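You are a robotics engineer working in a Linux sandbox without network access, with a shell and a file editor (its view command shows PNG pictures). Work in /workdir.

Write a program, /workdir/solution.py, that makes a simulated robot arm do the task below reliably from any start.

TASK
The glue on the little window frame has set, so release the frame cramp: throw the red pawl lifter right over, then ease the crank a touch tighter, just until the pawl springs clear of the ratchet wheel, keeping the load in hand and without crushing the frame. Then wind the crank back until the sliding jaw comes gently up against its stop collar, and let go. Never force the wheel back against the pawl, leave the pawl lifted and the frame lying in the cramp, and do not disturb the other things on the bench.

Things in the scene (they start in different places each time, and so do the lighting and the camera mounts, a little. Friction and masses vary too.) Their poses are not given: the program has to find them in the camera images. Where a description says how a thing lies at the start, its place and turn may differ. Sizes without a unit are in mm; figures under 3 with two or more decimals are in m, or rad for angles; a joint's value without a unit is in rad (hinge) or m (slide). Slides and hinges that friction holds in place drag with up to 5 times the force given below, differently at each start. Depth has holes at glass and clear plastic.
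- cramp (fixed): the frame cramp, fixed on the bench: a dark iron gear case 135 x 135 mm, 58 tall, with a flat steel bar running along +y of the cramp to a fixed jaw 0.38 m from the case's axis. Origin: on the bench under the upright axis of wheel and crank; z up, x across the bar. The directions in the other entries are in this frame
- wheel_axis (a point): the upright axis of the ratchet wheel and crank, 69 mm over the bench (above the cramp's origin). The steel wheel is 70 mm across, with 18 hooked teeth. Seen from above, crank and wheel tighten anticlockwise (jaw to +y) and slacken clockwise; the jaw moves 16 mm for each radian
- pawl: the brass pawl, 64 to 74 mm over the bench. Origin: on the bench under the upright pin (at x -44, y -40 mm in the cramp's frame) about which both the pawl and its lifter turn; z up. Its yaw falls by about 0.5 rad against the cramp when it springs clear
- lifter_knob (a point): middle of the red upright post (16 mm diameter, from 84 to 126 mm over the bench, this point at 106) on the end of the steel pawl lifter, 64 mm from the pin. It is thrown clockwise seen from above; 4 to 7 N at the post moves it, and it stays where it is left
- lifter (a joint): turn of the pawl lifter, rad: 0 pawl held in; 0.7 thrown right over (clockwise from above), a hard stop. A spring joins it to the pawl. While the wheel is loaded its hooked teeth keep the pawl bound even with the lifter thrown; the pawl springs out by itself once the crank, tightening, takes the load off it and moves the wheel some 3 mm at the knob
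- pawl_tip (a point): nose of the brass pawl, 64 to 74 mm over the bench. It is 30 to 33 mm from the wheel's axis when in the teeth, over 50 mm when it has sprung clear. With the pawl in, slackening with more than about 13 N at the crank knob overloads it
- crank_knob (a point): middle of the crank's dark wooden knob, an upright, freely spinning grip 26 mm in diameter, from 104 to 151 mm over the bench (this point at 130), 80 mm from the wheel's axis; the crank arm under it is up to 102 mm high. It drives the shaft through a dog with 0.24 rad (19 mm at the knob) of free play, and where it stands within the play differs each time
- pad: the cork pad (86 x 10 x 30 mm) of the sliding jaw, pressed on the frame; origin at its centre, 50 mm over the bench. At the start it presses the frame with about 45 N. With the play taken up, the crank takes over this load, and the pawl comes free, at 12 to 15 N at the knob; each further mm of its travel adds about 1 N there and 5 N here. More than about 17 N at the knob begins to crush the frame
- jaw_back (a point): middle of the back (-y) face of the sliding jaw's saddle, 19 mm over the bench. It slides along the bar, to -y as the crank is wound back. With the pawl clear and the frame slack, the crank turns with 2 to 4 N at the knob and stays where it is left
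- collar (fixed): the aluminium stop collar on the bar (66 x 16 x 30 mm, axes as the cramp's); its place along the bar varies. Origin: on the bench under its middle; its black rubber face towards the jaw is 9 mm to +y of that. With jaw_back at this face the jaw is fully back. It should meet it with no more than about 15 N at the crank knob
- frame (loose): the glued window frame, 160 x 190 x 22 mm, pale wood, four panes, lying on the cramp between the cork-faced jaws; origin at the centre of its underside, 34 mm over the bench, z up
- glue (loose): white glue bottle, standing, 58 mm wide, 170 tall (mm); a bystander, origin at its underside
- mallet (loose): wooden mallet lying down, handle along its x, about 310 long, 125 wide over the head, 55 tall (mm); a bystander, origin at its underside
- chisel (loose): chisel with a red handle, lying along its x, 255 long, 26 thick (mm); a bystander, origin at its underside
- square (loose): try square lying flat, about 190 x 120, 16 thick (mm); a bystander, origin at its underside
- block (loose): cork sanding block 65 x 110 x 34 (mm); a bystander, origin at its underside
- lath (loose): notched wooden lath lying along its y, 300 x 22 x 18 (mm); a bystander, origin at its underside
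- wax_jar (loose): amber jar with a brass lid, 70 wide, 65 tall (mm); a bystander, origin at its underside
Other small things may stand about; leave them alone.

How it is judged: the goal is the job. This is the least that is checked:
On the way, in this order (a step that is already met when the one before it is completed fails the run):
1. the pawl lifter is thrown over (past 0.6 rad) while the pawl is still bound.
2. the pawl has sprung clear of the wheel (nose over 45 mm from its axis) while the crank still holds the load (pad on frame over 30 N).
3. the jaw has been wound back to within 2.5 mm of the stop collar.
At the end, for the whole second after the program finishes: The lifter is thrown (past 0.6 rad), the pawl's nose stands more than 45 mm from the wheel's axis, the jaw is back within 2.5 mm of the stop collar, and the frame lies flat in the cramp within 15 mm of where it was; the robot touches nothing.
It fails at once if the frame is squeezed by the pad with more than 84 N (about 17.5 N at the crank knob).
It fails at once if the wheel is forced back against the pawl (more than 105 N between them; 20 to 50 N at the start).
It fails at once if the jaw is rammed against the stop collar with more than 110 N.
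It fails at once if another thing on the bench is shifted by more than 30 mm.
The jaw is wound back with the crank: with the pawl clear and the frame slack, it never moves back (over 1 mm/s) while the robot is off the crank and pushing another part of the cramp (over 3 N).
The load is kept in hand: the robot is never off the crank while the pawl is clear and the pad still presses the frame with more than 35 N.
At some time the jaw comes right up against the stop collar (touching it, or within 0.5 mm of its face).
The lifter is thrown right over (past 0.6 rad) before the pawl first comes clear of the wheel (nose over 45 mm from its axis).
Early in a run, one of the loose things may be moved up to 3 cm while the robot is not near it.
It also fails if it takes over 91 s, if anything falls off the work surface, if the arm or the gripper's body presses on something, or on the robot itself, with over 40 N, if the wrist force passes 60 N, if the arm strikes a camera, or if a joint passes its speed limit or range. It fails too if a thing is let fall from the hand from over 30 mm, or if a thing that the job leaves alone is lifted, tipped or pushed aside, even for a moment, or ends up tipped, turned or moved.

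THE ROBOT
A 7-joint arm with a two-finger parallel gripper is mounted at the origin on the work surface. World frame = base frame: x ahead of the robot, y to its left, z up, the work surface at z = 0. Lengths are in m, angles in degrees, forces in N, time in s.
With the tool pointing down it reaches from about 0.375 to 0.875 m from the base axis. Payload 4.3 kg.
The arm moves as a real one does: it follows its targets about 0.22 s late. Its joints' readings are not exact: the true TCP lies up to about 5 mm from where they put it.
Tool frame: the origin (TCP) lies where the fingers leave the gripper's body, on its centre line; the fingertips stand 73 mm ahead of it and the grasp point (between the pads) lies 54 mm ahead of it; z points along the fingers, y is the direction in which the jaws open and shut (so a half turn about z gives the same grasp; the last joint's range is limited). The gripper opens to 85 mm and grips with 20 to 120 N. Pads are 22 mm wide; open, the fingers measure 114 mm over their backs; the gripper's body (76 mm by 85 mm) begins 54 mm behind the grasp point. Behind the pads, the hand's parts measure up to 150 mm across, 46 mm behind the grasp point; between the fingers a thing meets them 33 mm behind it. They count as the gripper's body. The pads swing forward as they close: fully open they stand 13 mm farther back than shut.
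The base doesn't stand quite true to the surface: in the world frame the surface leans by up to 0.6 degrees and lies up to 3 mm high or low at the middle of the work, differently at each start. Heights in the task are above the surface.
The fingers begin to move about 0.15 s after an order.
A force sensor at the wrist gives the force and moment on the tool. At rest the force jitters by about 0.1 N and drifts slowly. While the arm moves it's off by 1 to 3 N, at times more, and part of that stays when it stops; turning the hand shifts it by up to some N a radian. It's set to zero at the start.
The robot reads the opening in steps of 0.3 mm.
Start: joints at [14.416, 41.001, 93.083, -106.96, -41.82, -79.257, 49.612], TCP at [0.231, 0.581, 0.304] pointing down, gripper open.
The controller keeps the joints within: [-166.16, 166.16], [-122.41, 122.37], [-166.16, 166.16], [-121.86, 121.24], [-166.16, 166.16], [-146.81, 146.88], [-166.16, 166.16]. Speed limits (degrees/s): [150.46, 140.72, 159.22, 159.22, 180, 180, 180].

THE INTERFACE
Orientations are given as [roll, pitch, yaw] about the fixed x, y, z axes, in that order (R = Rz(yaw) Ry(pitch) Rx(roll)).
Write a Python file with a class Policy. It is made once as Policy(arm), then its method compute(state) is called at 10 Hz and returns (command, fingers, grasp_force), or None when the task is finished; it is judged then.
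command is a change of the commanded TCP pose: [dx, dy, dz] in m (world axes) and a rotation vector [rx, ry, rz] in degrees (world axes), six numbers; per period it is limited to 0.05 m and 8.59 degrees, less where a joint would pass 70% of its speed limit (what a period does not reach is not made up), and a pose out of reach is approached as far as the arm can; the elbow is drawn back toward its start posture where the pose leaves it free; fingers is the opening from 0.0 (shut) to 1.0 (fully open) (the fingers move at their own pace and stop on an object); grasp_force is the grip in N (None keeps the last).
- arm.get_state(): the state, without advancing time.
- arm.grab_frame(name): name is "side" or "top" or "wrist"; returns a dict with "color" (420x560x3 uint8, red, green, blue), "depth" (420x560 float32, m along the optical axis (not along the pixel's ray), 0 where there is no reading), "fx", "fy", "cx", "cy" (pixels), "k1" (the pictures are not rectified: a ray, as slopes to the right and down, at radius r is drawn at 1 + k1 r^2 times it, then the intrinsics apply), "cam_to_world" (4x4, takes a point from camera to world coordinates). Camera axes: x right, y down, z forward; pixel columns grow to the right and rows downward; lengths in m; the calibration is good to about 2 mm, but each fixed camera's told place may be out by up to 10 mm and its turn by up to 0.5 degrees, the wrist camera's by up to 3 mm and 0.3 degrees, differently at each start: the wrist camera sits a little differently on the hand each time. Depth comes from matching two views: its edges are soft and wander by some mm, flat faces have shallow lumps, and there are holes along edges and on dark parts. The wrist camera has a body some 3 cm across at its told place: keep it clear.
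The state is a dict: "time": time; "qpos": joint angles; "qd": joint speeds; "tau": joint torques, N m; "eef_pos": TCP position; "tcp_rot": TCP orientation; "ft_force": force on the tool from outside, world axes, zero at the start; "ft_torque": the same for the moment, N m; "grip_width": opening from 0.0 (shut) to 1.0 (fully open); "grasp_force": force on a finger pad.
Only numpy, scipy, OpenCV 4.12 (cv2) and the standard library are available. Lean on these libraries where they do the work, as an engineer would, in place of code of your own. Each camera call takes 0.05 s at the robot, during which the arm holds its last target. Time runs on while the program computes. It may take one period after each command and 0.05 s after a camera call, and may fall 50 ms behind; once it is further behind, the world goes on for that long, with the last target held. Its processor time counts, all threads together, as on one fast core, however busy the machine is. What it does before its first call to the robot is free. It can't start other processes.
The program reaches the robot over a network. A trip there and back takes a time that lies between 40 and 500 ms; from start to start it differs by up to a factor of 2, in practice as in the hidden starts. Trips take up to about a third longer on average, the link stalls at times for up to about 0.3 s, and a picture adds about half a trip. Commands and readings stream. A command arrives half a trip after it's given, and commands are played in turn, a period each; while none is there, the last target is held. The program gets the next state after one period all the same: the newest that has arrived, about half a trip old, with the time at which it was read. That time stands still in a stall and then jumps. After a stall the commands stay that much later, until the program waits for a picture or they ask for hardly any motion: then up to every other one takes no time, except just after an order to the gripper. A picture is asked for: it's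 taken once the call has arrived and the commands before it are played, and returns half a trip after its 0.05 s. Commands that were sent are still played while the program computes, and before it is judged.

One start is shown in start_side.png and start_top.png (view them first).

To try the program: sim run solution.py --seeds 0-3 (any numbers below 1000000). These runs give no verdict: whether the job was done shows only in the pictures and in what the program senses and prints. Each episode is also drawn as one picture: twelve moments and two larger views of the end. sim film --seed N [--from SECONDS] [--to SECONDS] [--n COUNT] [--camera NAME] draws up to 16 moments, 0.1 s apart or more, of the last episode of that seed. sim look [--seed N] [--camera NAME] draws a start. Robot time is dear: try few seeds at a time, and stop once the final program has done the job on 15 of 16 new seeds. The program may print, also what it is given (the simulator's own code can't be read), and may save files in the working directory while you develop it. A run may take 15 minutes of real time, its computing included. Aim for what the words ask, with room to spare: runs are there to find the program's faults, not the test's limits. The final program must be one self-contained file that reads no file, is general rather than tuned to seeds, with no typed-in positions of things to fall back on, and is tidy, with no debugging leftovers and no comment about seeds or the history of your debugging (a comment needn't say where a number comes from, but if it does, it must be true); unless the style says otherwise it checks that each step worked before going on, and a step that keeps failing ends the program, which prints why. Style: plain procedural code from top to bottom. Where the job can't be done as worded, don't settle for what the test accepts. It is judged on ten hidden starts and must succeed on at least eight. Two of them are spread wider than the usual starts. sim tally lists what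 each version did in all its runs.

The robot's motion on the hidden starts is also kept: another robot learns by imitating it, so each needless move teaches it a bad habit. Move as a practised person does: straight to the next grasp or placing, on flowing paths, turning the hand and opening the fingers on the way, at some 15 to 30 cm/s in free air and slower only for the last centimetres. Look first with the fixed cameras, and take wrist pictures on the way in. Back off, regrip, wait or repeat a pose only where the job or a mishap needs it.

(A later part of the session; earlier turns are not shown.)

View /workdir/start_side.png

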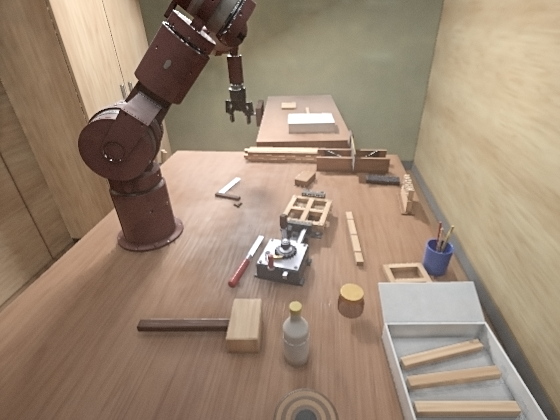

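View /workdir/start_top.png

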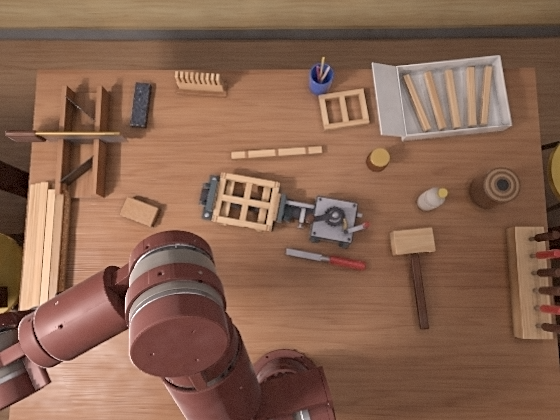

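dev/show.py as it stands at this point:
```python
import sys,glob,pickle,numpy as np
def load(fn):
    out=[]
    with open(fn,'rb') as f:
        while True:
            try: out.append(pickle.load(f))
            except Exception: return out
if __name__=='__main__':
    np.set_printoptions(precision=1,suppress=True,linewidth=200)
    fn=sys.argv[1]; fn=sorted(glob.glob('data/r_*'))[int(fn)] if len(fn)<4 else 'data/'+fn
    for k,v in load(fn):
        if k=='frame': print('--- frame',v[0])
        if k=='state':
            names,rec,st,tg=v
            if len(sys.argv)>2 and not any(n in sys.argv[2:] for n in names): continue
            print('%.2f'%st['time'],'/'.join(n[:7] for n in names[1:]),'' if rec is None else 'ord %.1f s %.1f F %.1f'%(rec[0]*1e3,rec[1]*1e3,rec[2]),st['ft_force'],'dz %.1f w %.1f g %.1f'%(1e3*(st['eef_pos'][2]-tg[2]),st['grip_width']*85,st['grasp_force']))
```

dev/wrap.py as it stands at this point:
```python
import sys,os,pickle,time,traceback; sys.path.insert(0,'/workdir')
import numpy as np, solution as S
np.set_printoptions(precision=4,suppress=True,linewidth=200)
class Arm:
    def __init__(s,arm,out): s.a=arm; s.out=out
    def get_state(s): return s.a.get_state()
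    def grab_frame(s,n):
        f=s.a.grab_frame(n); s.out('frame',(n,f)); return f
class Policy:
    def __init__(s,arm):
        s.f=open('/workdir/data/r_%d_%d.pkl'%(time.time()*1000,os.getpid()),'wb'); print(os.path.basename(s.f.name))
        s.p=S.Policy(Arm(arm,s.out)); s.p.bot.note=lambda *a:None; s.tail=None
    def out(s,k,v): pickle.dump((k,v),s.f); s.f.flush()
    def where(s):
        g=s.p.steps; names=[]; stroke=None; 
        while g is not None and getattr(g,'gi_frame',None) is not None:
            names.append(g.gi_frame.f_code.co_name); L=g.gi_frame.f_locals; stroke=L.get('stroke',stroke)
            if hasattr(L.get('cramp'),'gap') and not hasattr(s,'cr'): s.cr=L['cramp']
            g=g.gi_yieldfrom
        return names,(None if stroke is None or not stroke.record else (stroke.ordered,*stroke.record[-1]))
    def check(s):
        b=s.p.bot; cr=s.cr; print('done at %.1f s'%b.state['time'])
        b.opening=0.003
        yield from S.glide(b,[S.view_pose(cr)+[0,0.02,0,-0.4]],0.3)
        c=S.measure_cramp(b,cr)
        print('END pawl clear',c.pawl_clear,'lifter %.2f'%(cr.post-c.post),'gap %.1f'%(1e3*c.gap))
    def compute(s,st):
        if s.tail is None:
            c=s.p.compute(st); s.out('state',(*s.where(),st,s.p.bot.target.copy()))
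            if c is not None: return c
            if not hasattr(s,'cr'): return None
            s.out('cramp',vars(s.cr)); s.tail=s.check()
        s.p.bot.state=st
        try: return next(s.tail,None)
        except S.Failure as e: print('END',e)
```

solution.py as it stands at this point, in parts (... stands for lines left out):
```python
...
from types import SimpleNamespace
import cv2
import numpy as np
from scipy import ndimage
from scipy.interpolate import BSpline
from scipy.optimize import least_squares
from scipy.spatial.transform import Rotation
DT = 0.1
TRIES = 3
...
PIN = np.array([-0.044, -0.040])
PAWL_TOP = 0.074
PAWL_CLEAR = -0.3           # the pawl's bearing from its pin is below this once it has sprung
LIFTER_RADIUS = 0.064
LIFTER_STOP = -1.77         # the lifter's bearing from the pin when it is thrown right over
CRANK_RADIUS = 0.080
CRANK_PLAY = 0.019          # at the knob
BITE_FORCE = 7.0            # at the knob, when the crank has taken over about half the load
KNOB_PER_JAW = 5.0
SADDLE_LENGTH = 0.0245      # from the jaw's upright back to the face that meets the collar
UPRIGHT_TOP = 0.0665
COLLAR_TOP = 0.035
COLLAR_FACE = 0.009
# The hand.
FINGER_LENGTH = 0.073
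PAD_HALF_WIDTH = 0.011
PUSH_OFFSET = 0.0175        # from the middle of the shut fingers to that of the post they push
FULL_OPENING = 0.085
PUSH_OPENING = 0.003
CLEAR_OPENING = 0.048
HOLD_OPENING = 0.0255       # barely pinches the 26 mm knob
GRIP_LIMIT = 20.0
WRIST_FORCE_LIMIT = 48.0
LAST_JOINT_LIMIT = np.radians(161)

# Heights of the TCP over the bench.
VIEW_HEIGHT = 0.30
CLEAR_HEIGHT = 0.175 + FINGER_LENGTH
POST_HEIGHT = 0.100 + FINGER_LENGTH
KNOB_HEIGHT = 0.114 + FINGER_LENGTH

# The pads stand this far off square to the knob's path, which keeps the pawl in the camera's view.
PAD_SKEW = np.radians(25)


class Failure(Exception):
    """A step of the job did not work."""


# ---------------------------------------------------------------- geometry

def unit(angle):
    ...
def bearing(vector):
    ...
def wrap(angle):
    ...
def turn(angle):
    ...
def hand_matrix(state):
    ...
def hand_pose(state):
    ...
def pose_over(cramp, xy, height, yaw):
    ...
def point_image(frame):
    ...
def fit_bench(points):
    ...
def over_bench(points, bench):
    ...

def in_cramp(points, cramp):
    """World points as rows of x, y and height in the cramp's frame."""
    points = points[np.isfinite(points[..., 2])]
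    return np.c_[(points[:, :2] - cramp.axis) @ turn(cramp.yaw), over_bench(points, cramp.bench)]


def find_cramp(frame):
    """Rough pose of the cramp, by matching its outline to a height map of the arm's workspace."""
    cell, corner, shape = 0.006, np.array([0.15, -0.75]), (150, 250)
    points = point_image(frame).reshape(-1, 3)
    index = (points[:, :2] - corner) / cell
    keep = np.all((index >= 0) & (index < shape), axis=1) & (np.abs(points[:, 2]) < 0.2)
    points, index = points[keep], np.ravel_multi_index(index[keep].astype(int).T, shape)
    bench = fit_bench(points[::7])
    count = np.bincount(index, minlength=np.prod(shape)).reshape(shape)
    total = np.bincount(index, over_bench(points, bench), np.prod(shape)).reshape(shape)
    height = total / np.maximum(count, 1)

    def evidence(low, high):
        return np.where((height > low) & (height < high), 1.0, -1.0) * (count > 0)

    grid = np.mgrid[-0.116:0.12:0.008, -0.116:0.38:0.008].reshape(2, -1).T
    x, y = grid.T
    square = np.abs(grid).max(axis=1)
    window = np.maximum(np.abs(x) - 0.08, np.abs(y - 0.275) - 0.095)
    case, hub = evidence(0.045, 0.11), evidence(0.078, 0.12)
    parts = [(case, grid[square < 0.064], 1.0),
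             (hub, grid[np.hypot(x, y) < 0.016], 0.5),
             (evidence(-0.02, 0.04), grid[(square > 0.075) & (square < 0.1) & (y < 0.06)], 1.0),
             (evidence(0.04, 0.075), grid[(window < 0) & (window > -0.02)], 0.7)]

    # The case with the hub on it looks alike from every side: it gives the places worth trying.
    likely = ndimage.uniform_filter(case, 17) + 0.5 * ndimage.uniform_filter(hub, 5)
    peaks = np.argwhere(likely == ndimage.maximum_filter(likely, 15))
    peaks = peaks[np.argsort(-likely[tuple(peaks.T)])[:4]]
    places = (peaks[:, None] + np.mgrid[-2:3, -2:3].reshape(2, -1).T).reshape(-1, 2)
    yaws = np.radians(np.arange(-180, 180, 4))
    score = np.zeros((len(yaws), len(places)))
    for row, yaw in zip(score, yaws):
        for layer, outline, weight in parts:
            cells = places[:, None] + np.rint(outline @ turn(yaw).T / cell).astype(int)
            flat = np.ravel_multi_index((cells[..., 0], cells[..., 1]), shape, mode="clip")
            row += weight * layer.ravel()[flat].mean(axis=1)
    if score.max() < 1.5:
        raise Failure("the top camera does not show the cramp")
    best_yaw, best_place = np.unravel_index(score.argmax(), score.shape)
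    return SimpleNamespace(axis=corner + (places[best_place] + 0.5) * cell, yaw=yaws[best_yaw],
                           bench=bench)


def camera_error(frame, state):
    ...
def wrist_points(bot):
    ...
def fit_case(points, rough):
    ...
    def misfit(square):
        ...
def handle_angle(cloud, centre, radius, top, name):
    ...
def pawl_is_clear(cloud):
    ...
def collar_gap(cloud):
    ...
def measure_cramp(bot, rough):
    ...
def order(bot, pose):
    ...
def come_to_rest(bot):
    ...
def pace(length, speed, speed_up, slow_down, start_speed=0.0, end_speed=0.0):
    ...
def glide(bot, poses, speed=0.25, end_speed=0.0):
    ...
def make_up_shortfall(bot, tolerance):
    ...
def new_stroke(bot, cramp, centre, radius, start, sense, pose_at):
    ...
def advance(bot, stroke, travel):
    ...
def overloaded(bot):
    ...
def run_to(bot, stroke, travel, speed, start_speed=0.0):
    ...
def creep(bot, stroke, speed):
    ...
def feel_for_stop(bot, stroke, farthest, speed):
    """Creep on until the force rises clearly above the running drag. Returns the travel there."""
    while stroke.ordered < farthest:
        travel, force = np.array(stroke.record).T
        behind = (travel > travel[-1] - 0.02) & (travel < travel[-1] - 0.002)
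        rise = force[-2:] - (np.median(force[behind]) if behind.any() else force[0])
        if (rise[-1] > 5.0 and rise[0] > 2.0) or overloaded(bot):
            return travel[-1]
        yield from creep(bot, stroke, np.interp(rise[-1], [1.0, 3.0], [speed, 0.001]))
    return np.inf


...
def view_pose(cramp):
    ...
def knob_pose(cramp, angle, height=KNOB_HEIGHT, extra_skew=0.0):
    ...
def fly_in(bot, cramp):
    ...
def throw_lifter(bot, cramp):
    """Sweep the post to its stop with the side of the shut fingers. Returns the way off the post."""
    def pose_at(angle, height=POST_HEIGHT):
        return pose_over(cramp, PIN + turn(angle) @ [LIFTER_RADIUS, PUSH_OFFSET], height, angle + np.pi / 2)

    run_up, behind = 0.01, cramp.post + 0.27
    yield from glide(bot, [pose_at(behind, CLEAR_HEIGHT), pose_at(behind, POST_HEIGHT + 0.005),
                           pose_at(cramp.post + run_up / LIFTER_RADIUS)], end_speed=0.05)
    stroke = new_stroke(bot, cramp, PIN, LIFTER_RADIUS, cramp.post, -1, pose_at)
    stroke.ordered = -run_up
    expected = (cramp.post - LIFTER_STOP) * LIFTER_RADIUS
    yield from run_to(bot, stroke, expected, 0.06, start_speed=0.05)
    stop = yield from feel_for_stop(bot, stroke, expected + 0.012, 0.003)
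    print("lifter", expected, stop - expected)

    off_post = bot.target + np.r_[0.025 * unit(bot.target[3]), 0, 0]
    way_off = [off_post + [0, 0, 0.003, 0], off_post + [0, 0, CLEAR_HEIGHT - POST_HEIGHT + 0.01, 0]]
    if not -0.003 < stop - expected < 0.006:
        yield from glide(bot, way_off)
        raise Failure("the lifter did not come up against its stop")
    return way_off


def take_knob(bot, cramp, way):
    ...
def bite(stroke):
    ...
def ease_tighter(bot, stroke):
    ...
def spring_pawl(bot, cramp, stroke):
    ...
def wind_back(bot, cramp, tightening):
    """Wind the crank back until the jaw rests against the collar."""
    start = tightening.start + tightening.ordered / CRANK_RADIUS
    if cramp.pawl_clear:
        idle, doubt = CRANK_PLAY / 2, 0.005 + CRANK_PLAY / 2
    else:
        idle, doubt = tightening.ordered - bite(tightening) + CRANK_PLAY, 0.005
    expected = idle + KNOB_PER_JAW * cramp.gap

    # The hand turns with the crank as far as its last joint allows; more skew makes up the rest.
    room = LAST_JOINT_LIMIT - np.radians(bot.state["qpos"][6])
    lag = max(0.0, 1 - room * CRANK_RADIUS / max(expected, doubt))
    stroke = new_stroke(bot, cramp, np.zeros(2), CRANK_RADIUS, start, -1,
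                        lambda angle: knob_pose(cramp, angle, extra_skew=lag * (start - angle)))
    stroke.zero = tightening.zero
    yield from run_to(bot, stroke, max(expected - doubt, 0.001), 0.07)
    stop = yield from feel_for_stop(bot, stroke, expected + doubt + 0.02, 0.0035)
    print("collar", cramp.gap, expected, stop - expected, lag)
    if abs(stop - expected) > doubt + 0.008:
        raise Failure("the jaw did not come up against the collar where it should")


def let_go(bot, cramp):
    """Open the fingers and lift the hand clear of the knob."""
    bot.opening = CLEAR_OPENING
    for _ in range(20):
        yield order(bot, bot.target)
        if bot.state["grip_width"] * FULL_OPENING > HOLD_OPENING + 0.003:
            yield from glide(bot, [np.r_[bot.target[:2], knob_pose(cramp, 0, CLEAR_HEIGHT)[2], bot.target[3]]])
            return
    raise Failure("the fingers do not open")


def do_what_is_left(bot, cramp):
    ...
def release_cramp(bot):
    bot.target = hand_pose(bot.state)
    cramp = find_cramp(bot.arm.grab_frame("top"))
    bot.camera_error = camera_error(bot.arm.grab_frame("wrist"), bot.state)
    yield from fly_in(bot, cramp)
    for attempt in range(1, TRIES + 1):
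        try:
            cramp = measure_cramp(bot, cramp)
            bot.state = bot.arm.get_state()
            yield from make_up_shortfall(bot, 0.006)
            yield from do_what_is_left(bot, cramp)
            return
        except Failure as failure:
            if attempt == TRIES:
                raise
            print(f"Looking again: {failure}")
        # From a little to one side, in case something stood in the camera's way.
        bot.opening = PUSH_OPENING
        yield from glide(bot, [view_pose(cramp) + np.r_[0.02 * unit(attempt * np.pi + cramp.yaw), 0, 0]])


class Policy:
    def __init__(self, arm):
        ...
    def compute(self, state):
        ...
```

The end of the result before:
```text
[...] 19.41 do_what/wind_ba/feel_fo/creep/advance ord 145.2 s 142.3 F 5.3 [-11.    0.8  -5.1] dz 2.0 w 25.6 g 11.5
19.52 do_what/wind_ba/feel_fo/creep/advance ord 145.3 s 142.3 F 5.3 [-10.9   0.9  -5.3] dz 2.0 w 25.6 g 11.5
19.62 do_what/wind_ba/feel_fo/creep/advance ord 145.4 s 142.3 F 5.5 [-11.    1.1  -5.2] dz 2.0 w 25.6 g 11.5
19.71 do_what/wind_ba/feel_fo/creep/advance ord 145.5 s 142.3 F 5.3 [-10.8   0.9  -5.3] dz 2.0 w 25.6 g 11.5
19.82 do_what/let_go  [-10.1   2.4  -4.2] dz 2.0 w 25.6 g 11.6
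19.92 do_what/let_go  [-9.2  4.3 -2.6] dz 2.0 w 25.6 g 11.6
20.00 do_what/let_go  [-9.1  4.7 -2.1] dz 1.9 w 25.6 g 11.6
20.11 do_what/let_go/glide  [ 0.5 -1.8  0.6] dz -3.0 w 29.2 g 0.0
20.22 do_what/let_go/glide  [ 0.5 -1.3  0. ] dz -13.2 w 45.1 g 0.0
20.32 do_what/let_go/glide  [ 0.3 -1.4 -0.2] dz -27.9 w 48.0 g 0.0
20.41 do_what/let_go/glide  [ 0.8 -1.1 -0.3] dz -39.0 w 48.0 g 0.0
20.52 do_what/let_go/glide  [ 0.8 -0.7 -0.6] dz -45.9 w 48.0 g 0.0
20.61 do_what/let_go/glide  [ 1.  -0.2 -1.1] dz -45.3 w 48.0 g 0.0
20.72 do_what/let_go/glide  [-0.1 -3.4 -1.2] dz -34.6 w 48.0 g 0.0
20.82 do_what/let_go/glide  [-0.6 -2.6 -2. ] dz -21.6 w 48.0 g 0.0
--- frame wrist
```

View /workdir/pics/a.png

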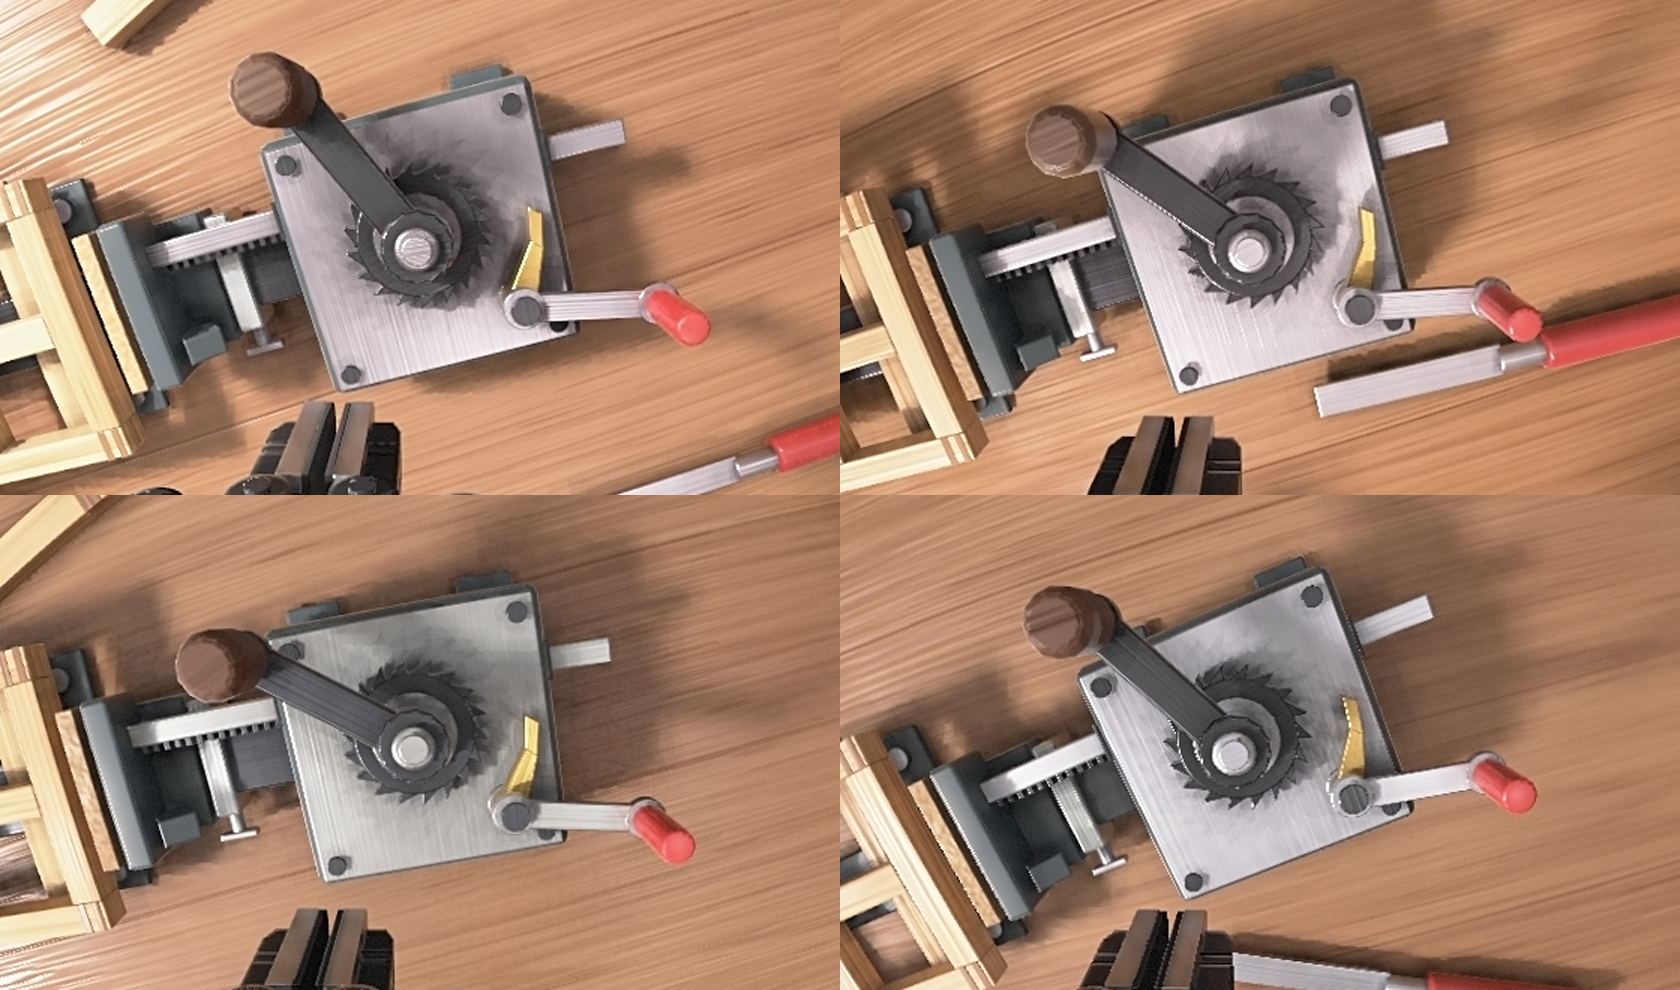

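```bash
cd /workdir; python3 - <<'E'
s=open('solution.py').read()
s=s.replace("HOLD_OPENING = 0.0255       # barely pinches the 26 mm knob\n","LOOSE_OPENING = 0.0270      # lets the 26 mm knob roll on the pad that drives it\nHOLD_OPENING = 0.0255       # barely pinches it\nFIRM_OPENING = 0.0251       # can drive it by friction alone\n")
s=s.replace("PAD_SKEW = np.radians(25)\n","PAD_SKEW = np.radians(25)\nLOOSE_SKEW_LIMIT = np.radians(50)\n")
s=s.replace("if (rise[-1] > 5.0 and rise[0] > 2.0) or overloaded(bot):","if rise.min() > 3.5 or overloaded(bot):")
s=s.replace("[speed, 0.001]))","[speed, 0.0015]))")
s=s.replace("run_to(bot, stroke, expected, 0.06,","run_to(bot, stroke, expected + 0.0015, 0.06,")
s=s.replace('''    yield from run_to(bot, stroke, max(expected - doubt, 0.001), 0.07)
''','''
    # Slackening the pinch offsets the little jerk forward that the arm's joints give as they reverse.
    bot.opening = LOOSE_OPENING
    for command in run_to(bot, stroke, max(expected - doubt, 0.001), 0.07):
        yield command
        if PAD_SKEW + lag * stroke.ordered / CRANK_RADIUS > LOOSE_SKEW_LIMIT:
            bot.opening = FIRM_OPENING
''')
s=s.replace("if abs(stop - expected) > doubt + 0.008:","if not -doubt - 0.002 < stop - expected < doubt + 0.01:")
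s=s.replace("> HOLD_OPENING + 0.003:","> LOOSE_OPENING + 0.002:")
open('solution.py','w').write(s)
s=open('dev/wrap.py').read()
open('dev/wrap_skew.py','w').write(s.replace("class Arm:","S.LAST_JOINT_LIMIT=np.radians(112)\nclass Arm:"))
E
sim run dev/wrap.py --seeds 7-7 | grep -v drawn; sim run dev/wrap_skew.py --seeds 9-10 | grep -v drawn; python3 dev/summ.py 3;  python3 dev/show.py -3 wind_back let_go | cut -c1-130;  python3 dev/show.py -1 wind_back let_go | cut -c1-130
```

```bash
cd /workdir; cat > dev/occl.py <<'E'
import sys; sys.path.insert(0,'dev'); sys.path.insert(0,'.')
from show import *
import solution as S, re
src=open('solution.py').read().replace("    if score.max() < 1.5:","    LAST[:]=[score.max(0).reshape(4,-1).max(1)]\n    if score.max() < 0:"); M={'LAST':[]}; exec(src,M)
np.set_printoptions(precision=2,suppress=True,linewidth=200)
seen=set()
for fn in sorted(glob.glob('data/r_*')):
    f=[v[1] for k,v in load(fn) if k=='frame'][0]; c=M['find_cramp'](f)
    if tuple(c.axis.round(3)) in seen: continue
    seen.add(tuple(c.axis.round(3))); out=str(M['LAST'][0]); P=S.point_image(f)
    for ycut in (0.16,0.07,0.03):
        g=dict(f); g['depth']=np.where((P[...,1]>c.axis[1]+ycut)&(P[...,0]<c.axis[0]+0.15),0,f['depth']); d=M['find_cramp'](g)
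        out+=' | %.2f err %.0f mm %.0f deg'%(M['LAST'][0].max(),1e3*np.linalg.norm(d.axis-c.axis),np.degrees(S.wrap(d.yaw-c.yaw)))
    print(out)
E
python3 dev/occl.py
```

```text
seed 7: ran (25.71 s, 0.19 s of it while the program computed)
  peaks (forces smoothed over 0.04 s; joint_speed as a share of its limit): {'wrist_N': 29.65, 'joint_speed': 0.42}
  printed:
    r_1799228079699_13804.pkl
    lifter 0.044868442395067064 0.0006373144847367715
    pawl (np.float64(0.013290209102438926), np.float64(13.695004526234177)) 0.006242572599734988
    collar 0.014844410885552795 0.10274014572555848 0.0025347467099552934 0.0
    done at 22.5 s
    END pawl clear True lifter 0.70 gap 1.7
1 run
seed 9: ran (22.68 s, 0.13 s of it while the program computed)
  peaks (forces smoothed over 0.04 s; joint_speed as a share of its limit): {'wrist_N': 27.48, 'joint_speed': 0.44}
  printed:
    r_1799228111615_15038.pkl
    lifter 0.04579568958695144 0.0008682009280909023
    pawl (np.float64(0.009049411659050518), np.float64(14.562678758234421)) 0.005044829385263137
    collar 0.014169791058361825 0.09690591512466451 0.0024831215988953964 0.30561763731305813
    done at 19.6 s
    END pawl clear True lifter 0.71 gap 0.9
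seed 10: ran (23.65 s, 0.08 s of it while the program computed)
  peaks (forces smoothed over 0.04 s; joint_speed as a share of its limit): {'wrist_N': 45.2, 'joint_speed': 0.36}
  printed:
    r_1799228111624_15039.pkl
    lifter 0.04539054099786664 0.00038243524338963525
    pawl (np.float64(0.01918400420574119), np.float64(14.120867338671985)) 0.0052446476428722015
    collar 0.026821679004336803 0.1601545646095868 0.00011684000913486647 0.6400488710626066
    done at 20.6 s
    END pawl clear True lifter 0.69 gap 0.8
2 run
r_1799228079699_13804.pkl T 22.5 xy 0.58 -0.03 yaw -6 knob 114 post -1.069 gap 14.8
   lifter drag 12.8 feel 0.7s | descent off 3.7 grip Ft -0.7..0.3 pinch 3.9 | tighten 3.8s max 16.7 | drag 2.0 feel 2.6s stopF 9.8 | q7 156 q4 -121.6 maxF 28
r_1799228111615_15038.pkl T 19.6 xy 0.61 -0.17 yaw 6 knob 117 post -1.054 gap 14.2
   lifter drag 11.9 feel 1.6s | descent off 4.3 grip Ft -1.0..0.3 pinch 2.9 | tighten 2.6s max 16.7 | drag 1.6 feel 2.6s stopF 7.3 | q7 114 q4 -121.2 maxF 26
r_1799228111624_15039.pkl T 20.6 xy 0.56 -0.10 yaw -8 knob 109 post -1.061 gap 26.8
   lifter drag 17.0 feel 1.2s | descent off 2.6 grip Ft -1.3..0.0 pinch 3.4 | tighten 3.9s max 15.4 | drag 1.5 feel 1.8s stopF 7.1 | q7 118 q4 -121.5 maxF 45
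--- frame top
--- frame wrist
--- frame wrist
--- frame wrist
--- frame wrist
--- frame wrist
--- frame wrist
--- frame wrist
--- frame wrist
--- frame wrist
--- frame wrist
--- frame wrist
--- frame wrist
--- frame wrist
--- frame wrist
--- frame wrist
--- frame wrist
--- frame wrist
--- frame wrist
--- frame wrist
--- frame wrist
--- frame wrist
16.71 do_what/wind_ba  [ 13.5   1.3 -12. ] dz -1.4 w 25.6 g 9.6
16.96 do_what/wind_ba ord 4.5 s 3.2 F -14.7 [ 14.2   2.2 -12.7] dz -1.4 w 25.6 g 9.8
17.06 do_what/wind_ba ord 9.0 s 3.1 F -15.6 [ 14.4   3.7 -12. ] dz -1.4 w 25.6 g 10.1
17.16 do_what/wind_ba ord 15.0 s 2.7 F -16.2 [10.3 12.7 -3.7] dz -1.6 w 26.9 g 8.8
17.26 do_what/wind_ba ord 22.0 s 2.3 F -15.3 [ 9.8 11.6  2.7] dz -1.8 w 26.9 g 8.2
17.36 do_what/wind_ba ord 29.0 s 4.8 F -11.8 [  8.    7.8 -11.1] dz -1.4 w 26.9 g 6.0
17.46 do_what/wind_ba ord 36.0 s 9.2 F -7.3 [ 5.2  3.5 -9.9] dz -1.3 w 26.9 g 4.0
17.55 do_what/wind_ba ord 43.0 s 14.0 F -4.0 [ 2.1  3.  -4.5] dz -1.3 w 26.9 g 2.1
17.65 do_what/wind_ba ord 50.0 s 20.2 F -0.5 [-0.1 -1.5 -0.3] dz -1.5 w 26.9 g 0.0
17.76 do_what/wind_ba ord 57.0 s 27.3 F 0.5 [-1.3 -0.9  1.1] dz -1.6 w 26.9 g 0.7
17.86 do_what/wind_ba ord 64.0 s 34.3 F 1.8 [-2.4 -1.8 -0.1] dz -1.6 w 26.9 g 0.7
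17.96 do_what/wind_ba ord 71.0 s 41.4 F -1.2 [ 0.5 -1.5  1.4] dz -1.6 w 26.9 g 0.7
18.05 do_what/wind_ba ord 77.9 s 47.7 F -0.9 [ 0.1 -1.4  1.7] dz -1.5 w 26.9 g 0.5
18.16 do_what/wind_ba ord 83.7 s 55.4 F 2.2 [-2.7 -0.2  1.2] dz -1.6 w 26.9 g 1.0
18.26 do_what/wind_ba ord 88.6 s 62.3 F 0.6 [-1.3 -1.   1.4] dz -1.6 w 26.9 g 0.9
18.35 do_what/wind_ba ord 92.5 s 67.7 F 2.8 [-3.4 -0.3  1.4] dz -1.8 w 26.9 g 0.9
18.46 do_what/wind_ba ord 95.4 s 73.7 F 3.0 [-3.7 -0.3  2.3] dz -2.4 w 26.9 g 0.9
18.56 do_what/wind_ba ord 97.2 s 79.4 F 2.8 [-3.7 -0.7  2. ] dz -2.6 w 26.9 g 0.8
18.66 do_what/wind_ba ord 97.7 s 84.1 F 1.1 [-1.3  0.1  0.7] dz -2.7 w 26.9 g 0.8
18.76 do_what/wind_ba/feel_fo/creep/advance ord 98.1 s 87.7 F 1.4 [-2.3 -0.9  1.2] dz -2.7 w 26.9 g 0.8
18.85 do_what/wind_ba/feel_fo/creep/advance ord 98.4 s 90.4 F 1.2 [-1.7 -0.4  2.7] dz -2.7 w 26.9 g 0.9
18.96 do_what/wind_ba/feel_fo/creep/advance ord 98.8 s 93.4 F 2.1 [-2.9 -0.6 -1.9] dz -2.0 w 26.9 g 0.9
19.06 do_what/wind_ba/feel_fo/creep/advance ord 99.1 s 96.3 F 1.3 [-1.9 -0.6 -1.6] dz -0.4 w 26.9 g 0.7
19.16 do_what/wind_ba/feel_fo/creep/advance ord 99.5 s 98.0 F 0.7 [-1.3 -0.7 -1.3] dz 0.8 w 26.9 g 0.6
19.25 do_what/wind_ba/feel_fo/creep/advance ord 99.8 s 98.3 F 0.4 [-1.1 -0.9  0. ] dz 0.8 w 26.9 g 0.0
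19.36 do_what/wind_ba/feel_fo/creep/advance ord 100.2 s 98.6 F 0.6 [-1.  -0.4 -0.3] dz 0.3 w 26.9 g 0.0
19.46 do_what/wind_ba/feel_fo/creep/advance ord 100.5 s 99.2 F 0.7 [-1.3 -0.7 -0.3] dz 0.2 w 26.9 g 0.0
19.56 do_what/wind_ba/feel_fo/creep/advance ord 100.9 s 99.5 F 1.9 [-2.3  0.  -0.5] dz 0.3 w 26.9 g 0.7
19.66 do_what/wind_ba/feel_fo/creep/advance ord 101.2 s 99.7 F 2.0 [-2.6 -0.2 -0.5] dz 0.3 w 26.9 g 0.7
19.76 do_what/wind_ba/feel_fo/creep/advance ord 101.6 s 99.9 F 1.9 [-2.5 -0.3 -0.1] dz 0.3 w 26.9 g 0.7
19.86 do_what/wind_ba/feel_fo/creep/advance ord 101.9 s 100.3 F 2.1 [-2.4  0.3 -0.5] dz 0.3 w 26.9 g 0.7
19.96 do_what/wind_ba/feel_fo/creep/advance ord 102.3 s 100.7 F 2.3 [-2.8 -0.  -0.2] dz 0.3 w 26.9 g 0.7
20.06 do_what/wind_ba/feel_fo/creep/advance ord 102.6 s 101.1 F 2.1 [-2.6  0.1 -0.1] dz 0.3 w 26.9 g 0.7
20.16 do_what/wind_ba/feel_fo/creep/advance ord 103.0 s 101.5 F 2.0 [-2.3  0.2  0.6] dz 0.4 w 26.9 g 0.7
20.26 do_what/wind_ba/feel_fo/creep/advance ord 103.3 s 101.8 F 2.2 [-2.4  0.3  0.3] dz 0.4 w 26.9 g 0.7
20.35 do_what/wind_ba/feel_fo/creep/advance ord 103.7 s 102.1 F 2.3 [-2.7  0.2  0.4] dz 0.4 w 26.9 g 0.7
20.46 do_what/wind_ba/feel_fo/creep/advance ord 104.0 s 102.5 F 2.1 [-2.7 -0.1  0.5] dz 0.4 w 26.9 g 0.7
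20.55 do_what/wind_ba/feel_fo/creep/advance ord 104.4 s 102.8 F 2.0 [-2.6 -0.1  0.8] dz 0.4 w 26.9 g 0.7
20.66 do_what/wind_ba/feel_fo/creep/advance ord 104.7 s 103.2 F 1.9 [-2.5 -0.2  1.2] dz 0.4 w 26.9 g 0.7
20.76 do_what/wind_ba/feel_fo/creep/advance ord 105.1 s 103.6 F 1.9 [-2.5 -0.3  1.6] dz 0.4 w 26.9 g 0.7
20.86 do_what/wind_ba/feel_fo/creep/advance ord 105.4 s 103.9 F 2.1 [-2.4  0.2  1.6] dz 0.4 w 26.9 g 0.7
20.96 do_what/wind_ba/feel_fo/creep/advance ord 105.8 s 104.3 F 2.1 [-2.5  0.1  1.5] dz 0.4 w 26.9 g 0.7
21.06 do_what/wind_ba/feel_fo/creep/advance ord 106.1 s 104.6 F 2.7 [-3.3  0.2  2.1] dz 0.4 w 26.9 g 1.2
21.15 do_what/wind_ba/feel_fo/creep/advance ord 106.4 s 104.8 F 4.1 [-4.8  0.5  3.3] dz 0.4 w 26.9 g 2.0
21.26 do_what/wind_ba/feel_fo/creep/advance ord 106.5 s 105.0 F 6.1 [-6.9  1.3  4.9] dz 0.4 w 26.9 g 3.0
21.36 do_what/let_go  [-8.6  2.   6.3] dz 0.3 w 26.9 g 3.9
21.46 do_what/let_go  [-10.1   2.2   7.5] dz 0.3 w 26.9 g 4.6
21.56 do_what/let_go  [-10.9   2.6   8. ] dz 0.3 w 26.9 g 5.1
21.65 do_what/let_go/glide  [-1.  -0.3 -0.2] dz -4.6 w 34.1 g 0.0
21.76 do_what/let_go/glide  [-0.9 -0.6 -0.3] dz -14.6 w 47.7 g 0.0
21.86 do_what/let_go/glide  [-1.1 -0.6  0. ] dz -28.2 w 48.0 g 0.0
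21.96 do_what/let_go/glide  [-1.6 -0.4 -0.7] dz -38.7 w 48.0 g 0.0
22.06 do_what/let_go/glide  [-1.1 -1.6  0.1] dz -44.2 w 48.0 g 0.0
22.16 do_what/let_go/glide  [-2.3 -0.7 -1.1] dz -41.8 w 48.0 g 0.0
22.26 do_what/let_go/glide  [-1.5 -1.7  0.1] dz -31.3 w 48.0 g 0.0
22.36 do_what/let_go/glide  [-0.5 -0.8  0.9] dz -18.6 w 48.0 g 0.0
--- frame wrist
--- frame top
--- frame wrist
--- frame wrist
--- frame wrist
14.78 do_what/wind_ba  [ 8.9 16.4 -5.6] dz 0.8 w 25.6 g 10.8
15.13 do_what/wind_ba ord 4.5 s 1.7 F -15.6 [10.5 16.4 -7.3] dz 0.9 w 25.6 g 10.8
15.23 do_what/wind_ba ord 9.0 s 1.6 F -15.5 [10.6 16.  -7.3] dz 0.9 w 25.6 g 10.8
15.33 do_what/wind_ba ord 15.0 s 1.6 F -13.6 [ 9.7 13.2 -8.7] dz 0.8 w 26.9 g 7.9
15.43 do_what/wind_ba ord 22.0 s 1.7 F -11.9 [ 8.6 11.9 -4.3] dz 0.8 w 26.9 g 7.0
15.53 do_what/wind_ba ord 29.0 s 3.9 F -9.9 [  7.5  10.  -11.1] dz 0.9 w 26.9 g 5.8
15.62 do_what/wind_ba ord 36.0 s 7.5 F -5.6 [ 4.7  6.1 -8.2] dz 1.1 w 26.9 g 4.1
15.72 do_what/wind_ba ord 43.0 s 13.0 F -1.4 [ 1.7  2.6 -2.6] dz 1.1 w 26.9 g 1.6
15.82 do_what/wind_ba ord 50.0 s 19.0 F -0.9 [ 1.9  0.3 -0.6] dz 1.1 w 26.9 g 0.0
15.93 do_what/wind_ba ord 57.0 s 27.2 F 1.6 [-0.4 -1.2  1.3] dz 1.0 w 26.9 g 0.8
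16.03 do_what/wind_ba ord 64.0 s 35.8 F 0.0 [ 1.  -1.3  1.9] dz 0.8 w 26.9 g 0.7
16.12 do_what/wind_ba ord 71.0 s 42.4 F -0.3 [ 1.3 -0.2  0. ] dz 0.6 w 26.9 g 0.0
16.23 do_what/wind_ba ord 78.0 s 49.3 F 1.5 [-0.9 -2.3  2.6] dz 0.5 w 26.9 g 1.4
16.32 do_what/wind_ba ord 85.0 s 55.7 F 2.2 [-1.5 -1.   1.8] dz 0.7 w 25.3 g 10.3
16.43 do_what/wind_ba ord 92.0 s 63.4 F 1.7 [-1.4 -1.8 -1.6] dz 0.8 w 25.3 g 11.0
16.52 do_what/wind_ba ord 99.0 s 70.1 F 1.8 [-1.5 -1.2  8.2] dz 0.6 w 25.3 g 11.9
16.63 do_what/wind_ba ord 106.0 s 77.6 F 2.8 [-3.9 -2.9  6. ] dz 0.7 w 25.3 g 11.7
16.73 do_what/wind_ba ord 113.0 s 83.8 F 2.2 [-4.1 -3.6  8.5] dz 0.7 w 25.3 g 12.0
16.83 do_what/wind_ba ord 120.0 s 91.4 F 3.1 [-4.6 -2.   9.7] dz 0.7 w 25.3 g 12.2
16.92 do_what/wind_ba ord 127.0 s 97.2 F 1.5 [-4.1 -3.2 11.8] dz 0.8 w 25.3 g 12.3
17.02 do_what/wind_ba ord 134.0 s 104.8 F 2.3 [-5.1 -2.2 12.8] dz 0.8 w 25.3 g 12.6
17.13 do_what/wind_ba ord 140.1 s 112.3 F 2.0 [-6.3 -2.7 16. ] dz 0.8 w 25.3 g 12.9
17.23 do_what/wind_ba ord 145.1 s 118.7 F 2.2 [-5.9 -1.5 17.8] dz 0.8 w 25.3 g 13.1
17.32 do_what/wind_ba ord 149.2 s 125.7 F 1.8 [-7.5 -2.1 18.6] dz 0.8 w 25.3 g 13.4
17.43 do_what/wind_ba ord 152.3 s 132.4 F 0.8 [-5.8 -1.7 22.6] dz 0.8 w 25.3 g 13.7
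17.53 do_what/wind_ba ord 154.4 s 138.9 F 1.7 [-7.5 -0.7 23.1] dz 0.7 w 25.3 g 14.0
17.62 do_what/wind_ba ord 155.2 s 143.6 F 1.7 [-9.3 -0.7 22.7] dz 0.7 w 25.3 g 14.1
17.73 do_what/wind_ba/feel_fo/creep/advance ord 155.5 s 147.8 F 1.2 [-12.1  -1.3  21.2] dz 0.7 w 25.3 g 14.1
17.83 do_what/wind_ba/feel_fo/creep/advance ord 155.9 s 151.7 F 2.0 [-17.7  -0.6  10. ] dz 0.9 w 25.3 g 14.1
17.93 do_what/wind_ba/feel_fo/creep/advance ord 156.2 s 154.4 F 0.9 [-25.1  -1.8   1.3] dz 1.1 w 25.3 g 15.8
18.02 do_what/wind_ba/feel_fo/creep/advance ord 156.6 s 155.9 F 1.3 [-25.6  -1.1   6.5] dz 1.1 w 25.3 g 16.1
18.12 do_what/wind_ba/feel_fo/creep/advance ord 156.9 s 156.4 F 1.3 [-26.5  -0.9   9.6] dz 1.0 w 25.3 g 16.3
18.23 do_what/wind_ba/feel_fo/creep/advance ord 157.3 s 156.6 F 1.3 [-26.2  -0.9   7.8] dz 1.1 w 25.3 g 16.2
18.32 do_what/wind_ba/feel_fo/creep/advance ord 157.6 s 156.9 F 1.5 [-26.7  -0.6   8.3] dz 1.1 w 25.3 g 16.3
18.43 do_what/wind_ba/feel_fo/creep/advance ord 158.0 s 157.4 F 1.7 [-26.8  -0.2  10.1] dz 1.1 w 25.3 g 16.4
18.52 do_what/wind_ba/feel_fo/creep/advance ord 158.3 s 157.7 F 1.5 [-26.9  -0.3  10.8] dz 1.1 w 25.3 g 16.5
18.63 do_what/wind_ba/feel_fo/creep/advance ord 158.7 s 158.0 F 1.5 [-27.4  -0.2  11.3] dz 1.1 w 25.3 g 16.7
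18.73 do_what/wind_ba/feel_fo/creep/advance ord 159.0 s 158.4 F 1.6 [-27.7   0.   12.3] dz 1.1 w 25.3 g 16.8
18.82 do_what/wind_ba/feel_fo/creep/advance ord 159.4 s 158.7 F 1.6 [-27.8   0.1  13. ] dz 1.1 w 25.3 g 16.8
18.93 do_what/wind_ba/feel_fo/creep/advance ord 159.7 s 159.1 F 1.5 [-28.3   0.1  14.2] dz 1.1 w 25.3 g 16.9
19.02 do_what/wind_ba/feel_fo/creep/advance ord 160.0 s 159.3 F 2.7 [-28.3   1.4  14.5] dz 1.1 w 25.3 g 17.3
19.12 do_what/wind_ba/feel_fo/creep/advance ord 160.3 s 159.5 F 3.3 [-28.6   2.1  15.2] dz 1.1 w 25.3 g 17.7
19.23 do_what/wind_ba/feel_fo/creep/advance ord 160.5 s 159.7 F 3.9 [-28.4   2.7  16. ] dz 1.1 w 25.3 g 18.1
19.33 do_what/wind_ba/feel_fo/creep/advance ord 160.6 s 159.9 F 4.8 [-28.9   3.7  16.5] dz 1.1 w 25.3 g 18.6
19.43 do_what/wind_ba/feel_fo/creep/advance ord 160.8 s 160.1 F 5.4 [-29.1   4.4  17.3] dz 1.1 w 25.3 g 19.0
19.53 do_what/let_go  [-29.4   4.9  17.7] dz 1.1 w 25.3 g 19.3
19.63 do_what/let_go  [-29.4   5.3  18.1] dz 1.1 w 25.3 g 19.6
19.73 do_what/let_go  [-29.4   6.1  18.4] dz 1.1 w 25.3 g 19.7
19.82 do_what/let_go/glide  [0.7 0.8 1. ] dz -3.7 w 31.1 g 0.0
19.93 do_what/let_go/glide  [ 1.3 -0.4  0.1] dz -13.2 w 46.7 g 0.0
20.02 do_what/let_go/glide  [ 0.2 -1.1 -0.1] dz -27.5 w 48.0 g 0.0
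20.12 do_what/let_go/glide  [ 0.5  0.2 -1.2] dz -38.6 w 48.0 g 0.0
20.23 do_what/let_go/glide  [ 0.4 -0.3 -0.2] dz -43.8 w 48.0 g 0.0
20.32 do_what/let_go/glide  [ 1.5  0.5 -1.8] dz -43.4 w 48.0 g 0.0
20.43 do_what/let_go/glide  [ 0.3 -0.5 -0.1] dz -35.0 w 48.0 g 0.0
20.53 do_what/let_go/glide  [ 1.6 -0.8  0.3] dz -20.9 w 48.0 g 0.0
--- frame wrist
```

```text
[2.47 1.29 1.36 1.15] | 2.36 err 0 mm 0 deg | 2.34 err 0 mm 0 deg | 2.02 err 0 mm 0 deg
[2.52 2.52 1.37 1.5 ] | 2.36 err 8 mm 8 deg | 2.36 err 8 mm 8 deg | 2.07 err 8 mm 0 deg
[2.55 2.55 1.23 1.37] | 2.35 err 0 mm 4 deg | 2.35 err 0 mm 4 deg | 2.00 err 0 mm 4 deg
[2.55 2.55 1.38 1.08] | 2.37 err 8 mm 0 deg | 2.37 err 8 mm 0 deg | 2.09 err 8 mm 0 deg
[2.54 2.54 2.54 1.32] | 2.26 err 6 mm 0 deg | 2.26 err 6 mm 0 deg | 1.98 err 6 mm 0 deg
[2.7  1.15 1.41 1.08] | 2.36 err 8 mm 4 deg | 2.35 err 0 mm 4 deg | 2.08 err 8 mm 4 deg
[2.66 1.21 1.48 1.15] | 2.39 err 8 mm 0 deg | 2.39 err 8 mm 0 deg | 2.09 err 8 mm 0 deg
[2.5  2.5  1.27 1.43] | 2.34 err 6 mm 0 deg | 2.34 err 6 mm 0 deg | 2.02 err 8 mm -4 deg
[2.7  1.17 1.38 1.3 ] | 2.40 err 6 mm 4 deg | 2.40 err 6 mm 4 deg | 2.09 err 6 mm 4 deg
[2.55 2.55 1.14 1.32] | 2.31 err 6 mm 0 deg | 2.31 err 6 mm 0 deg | 2.04 err 6 mm -4 deg
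```

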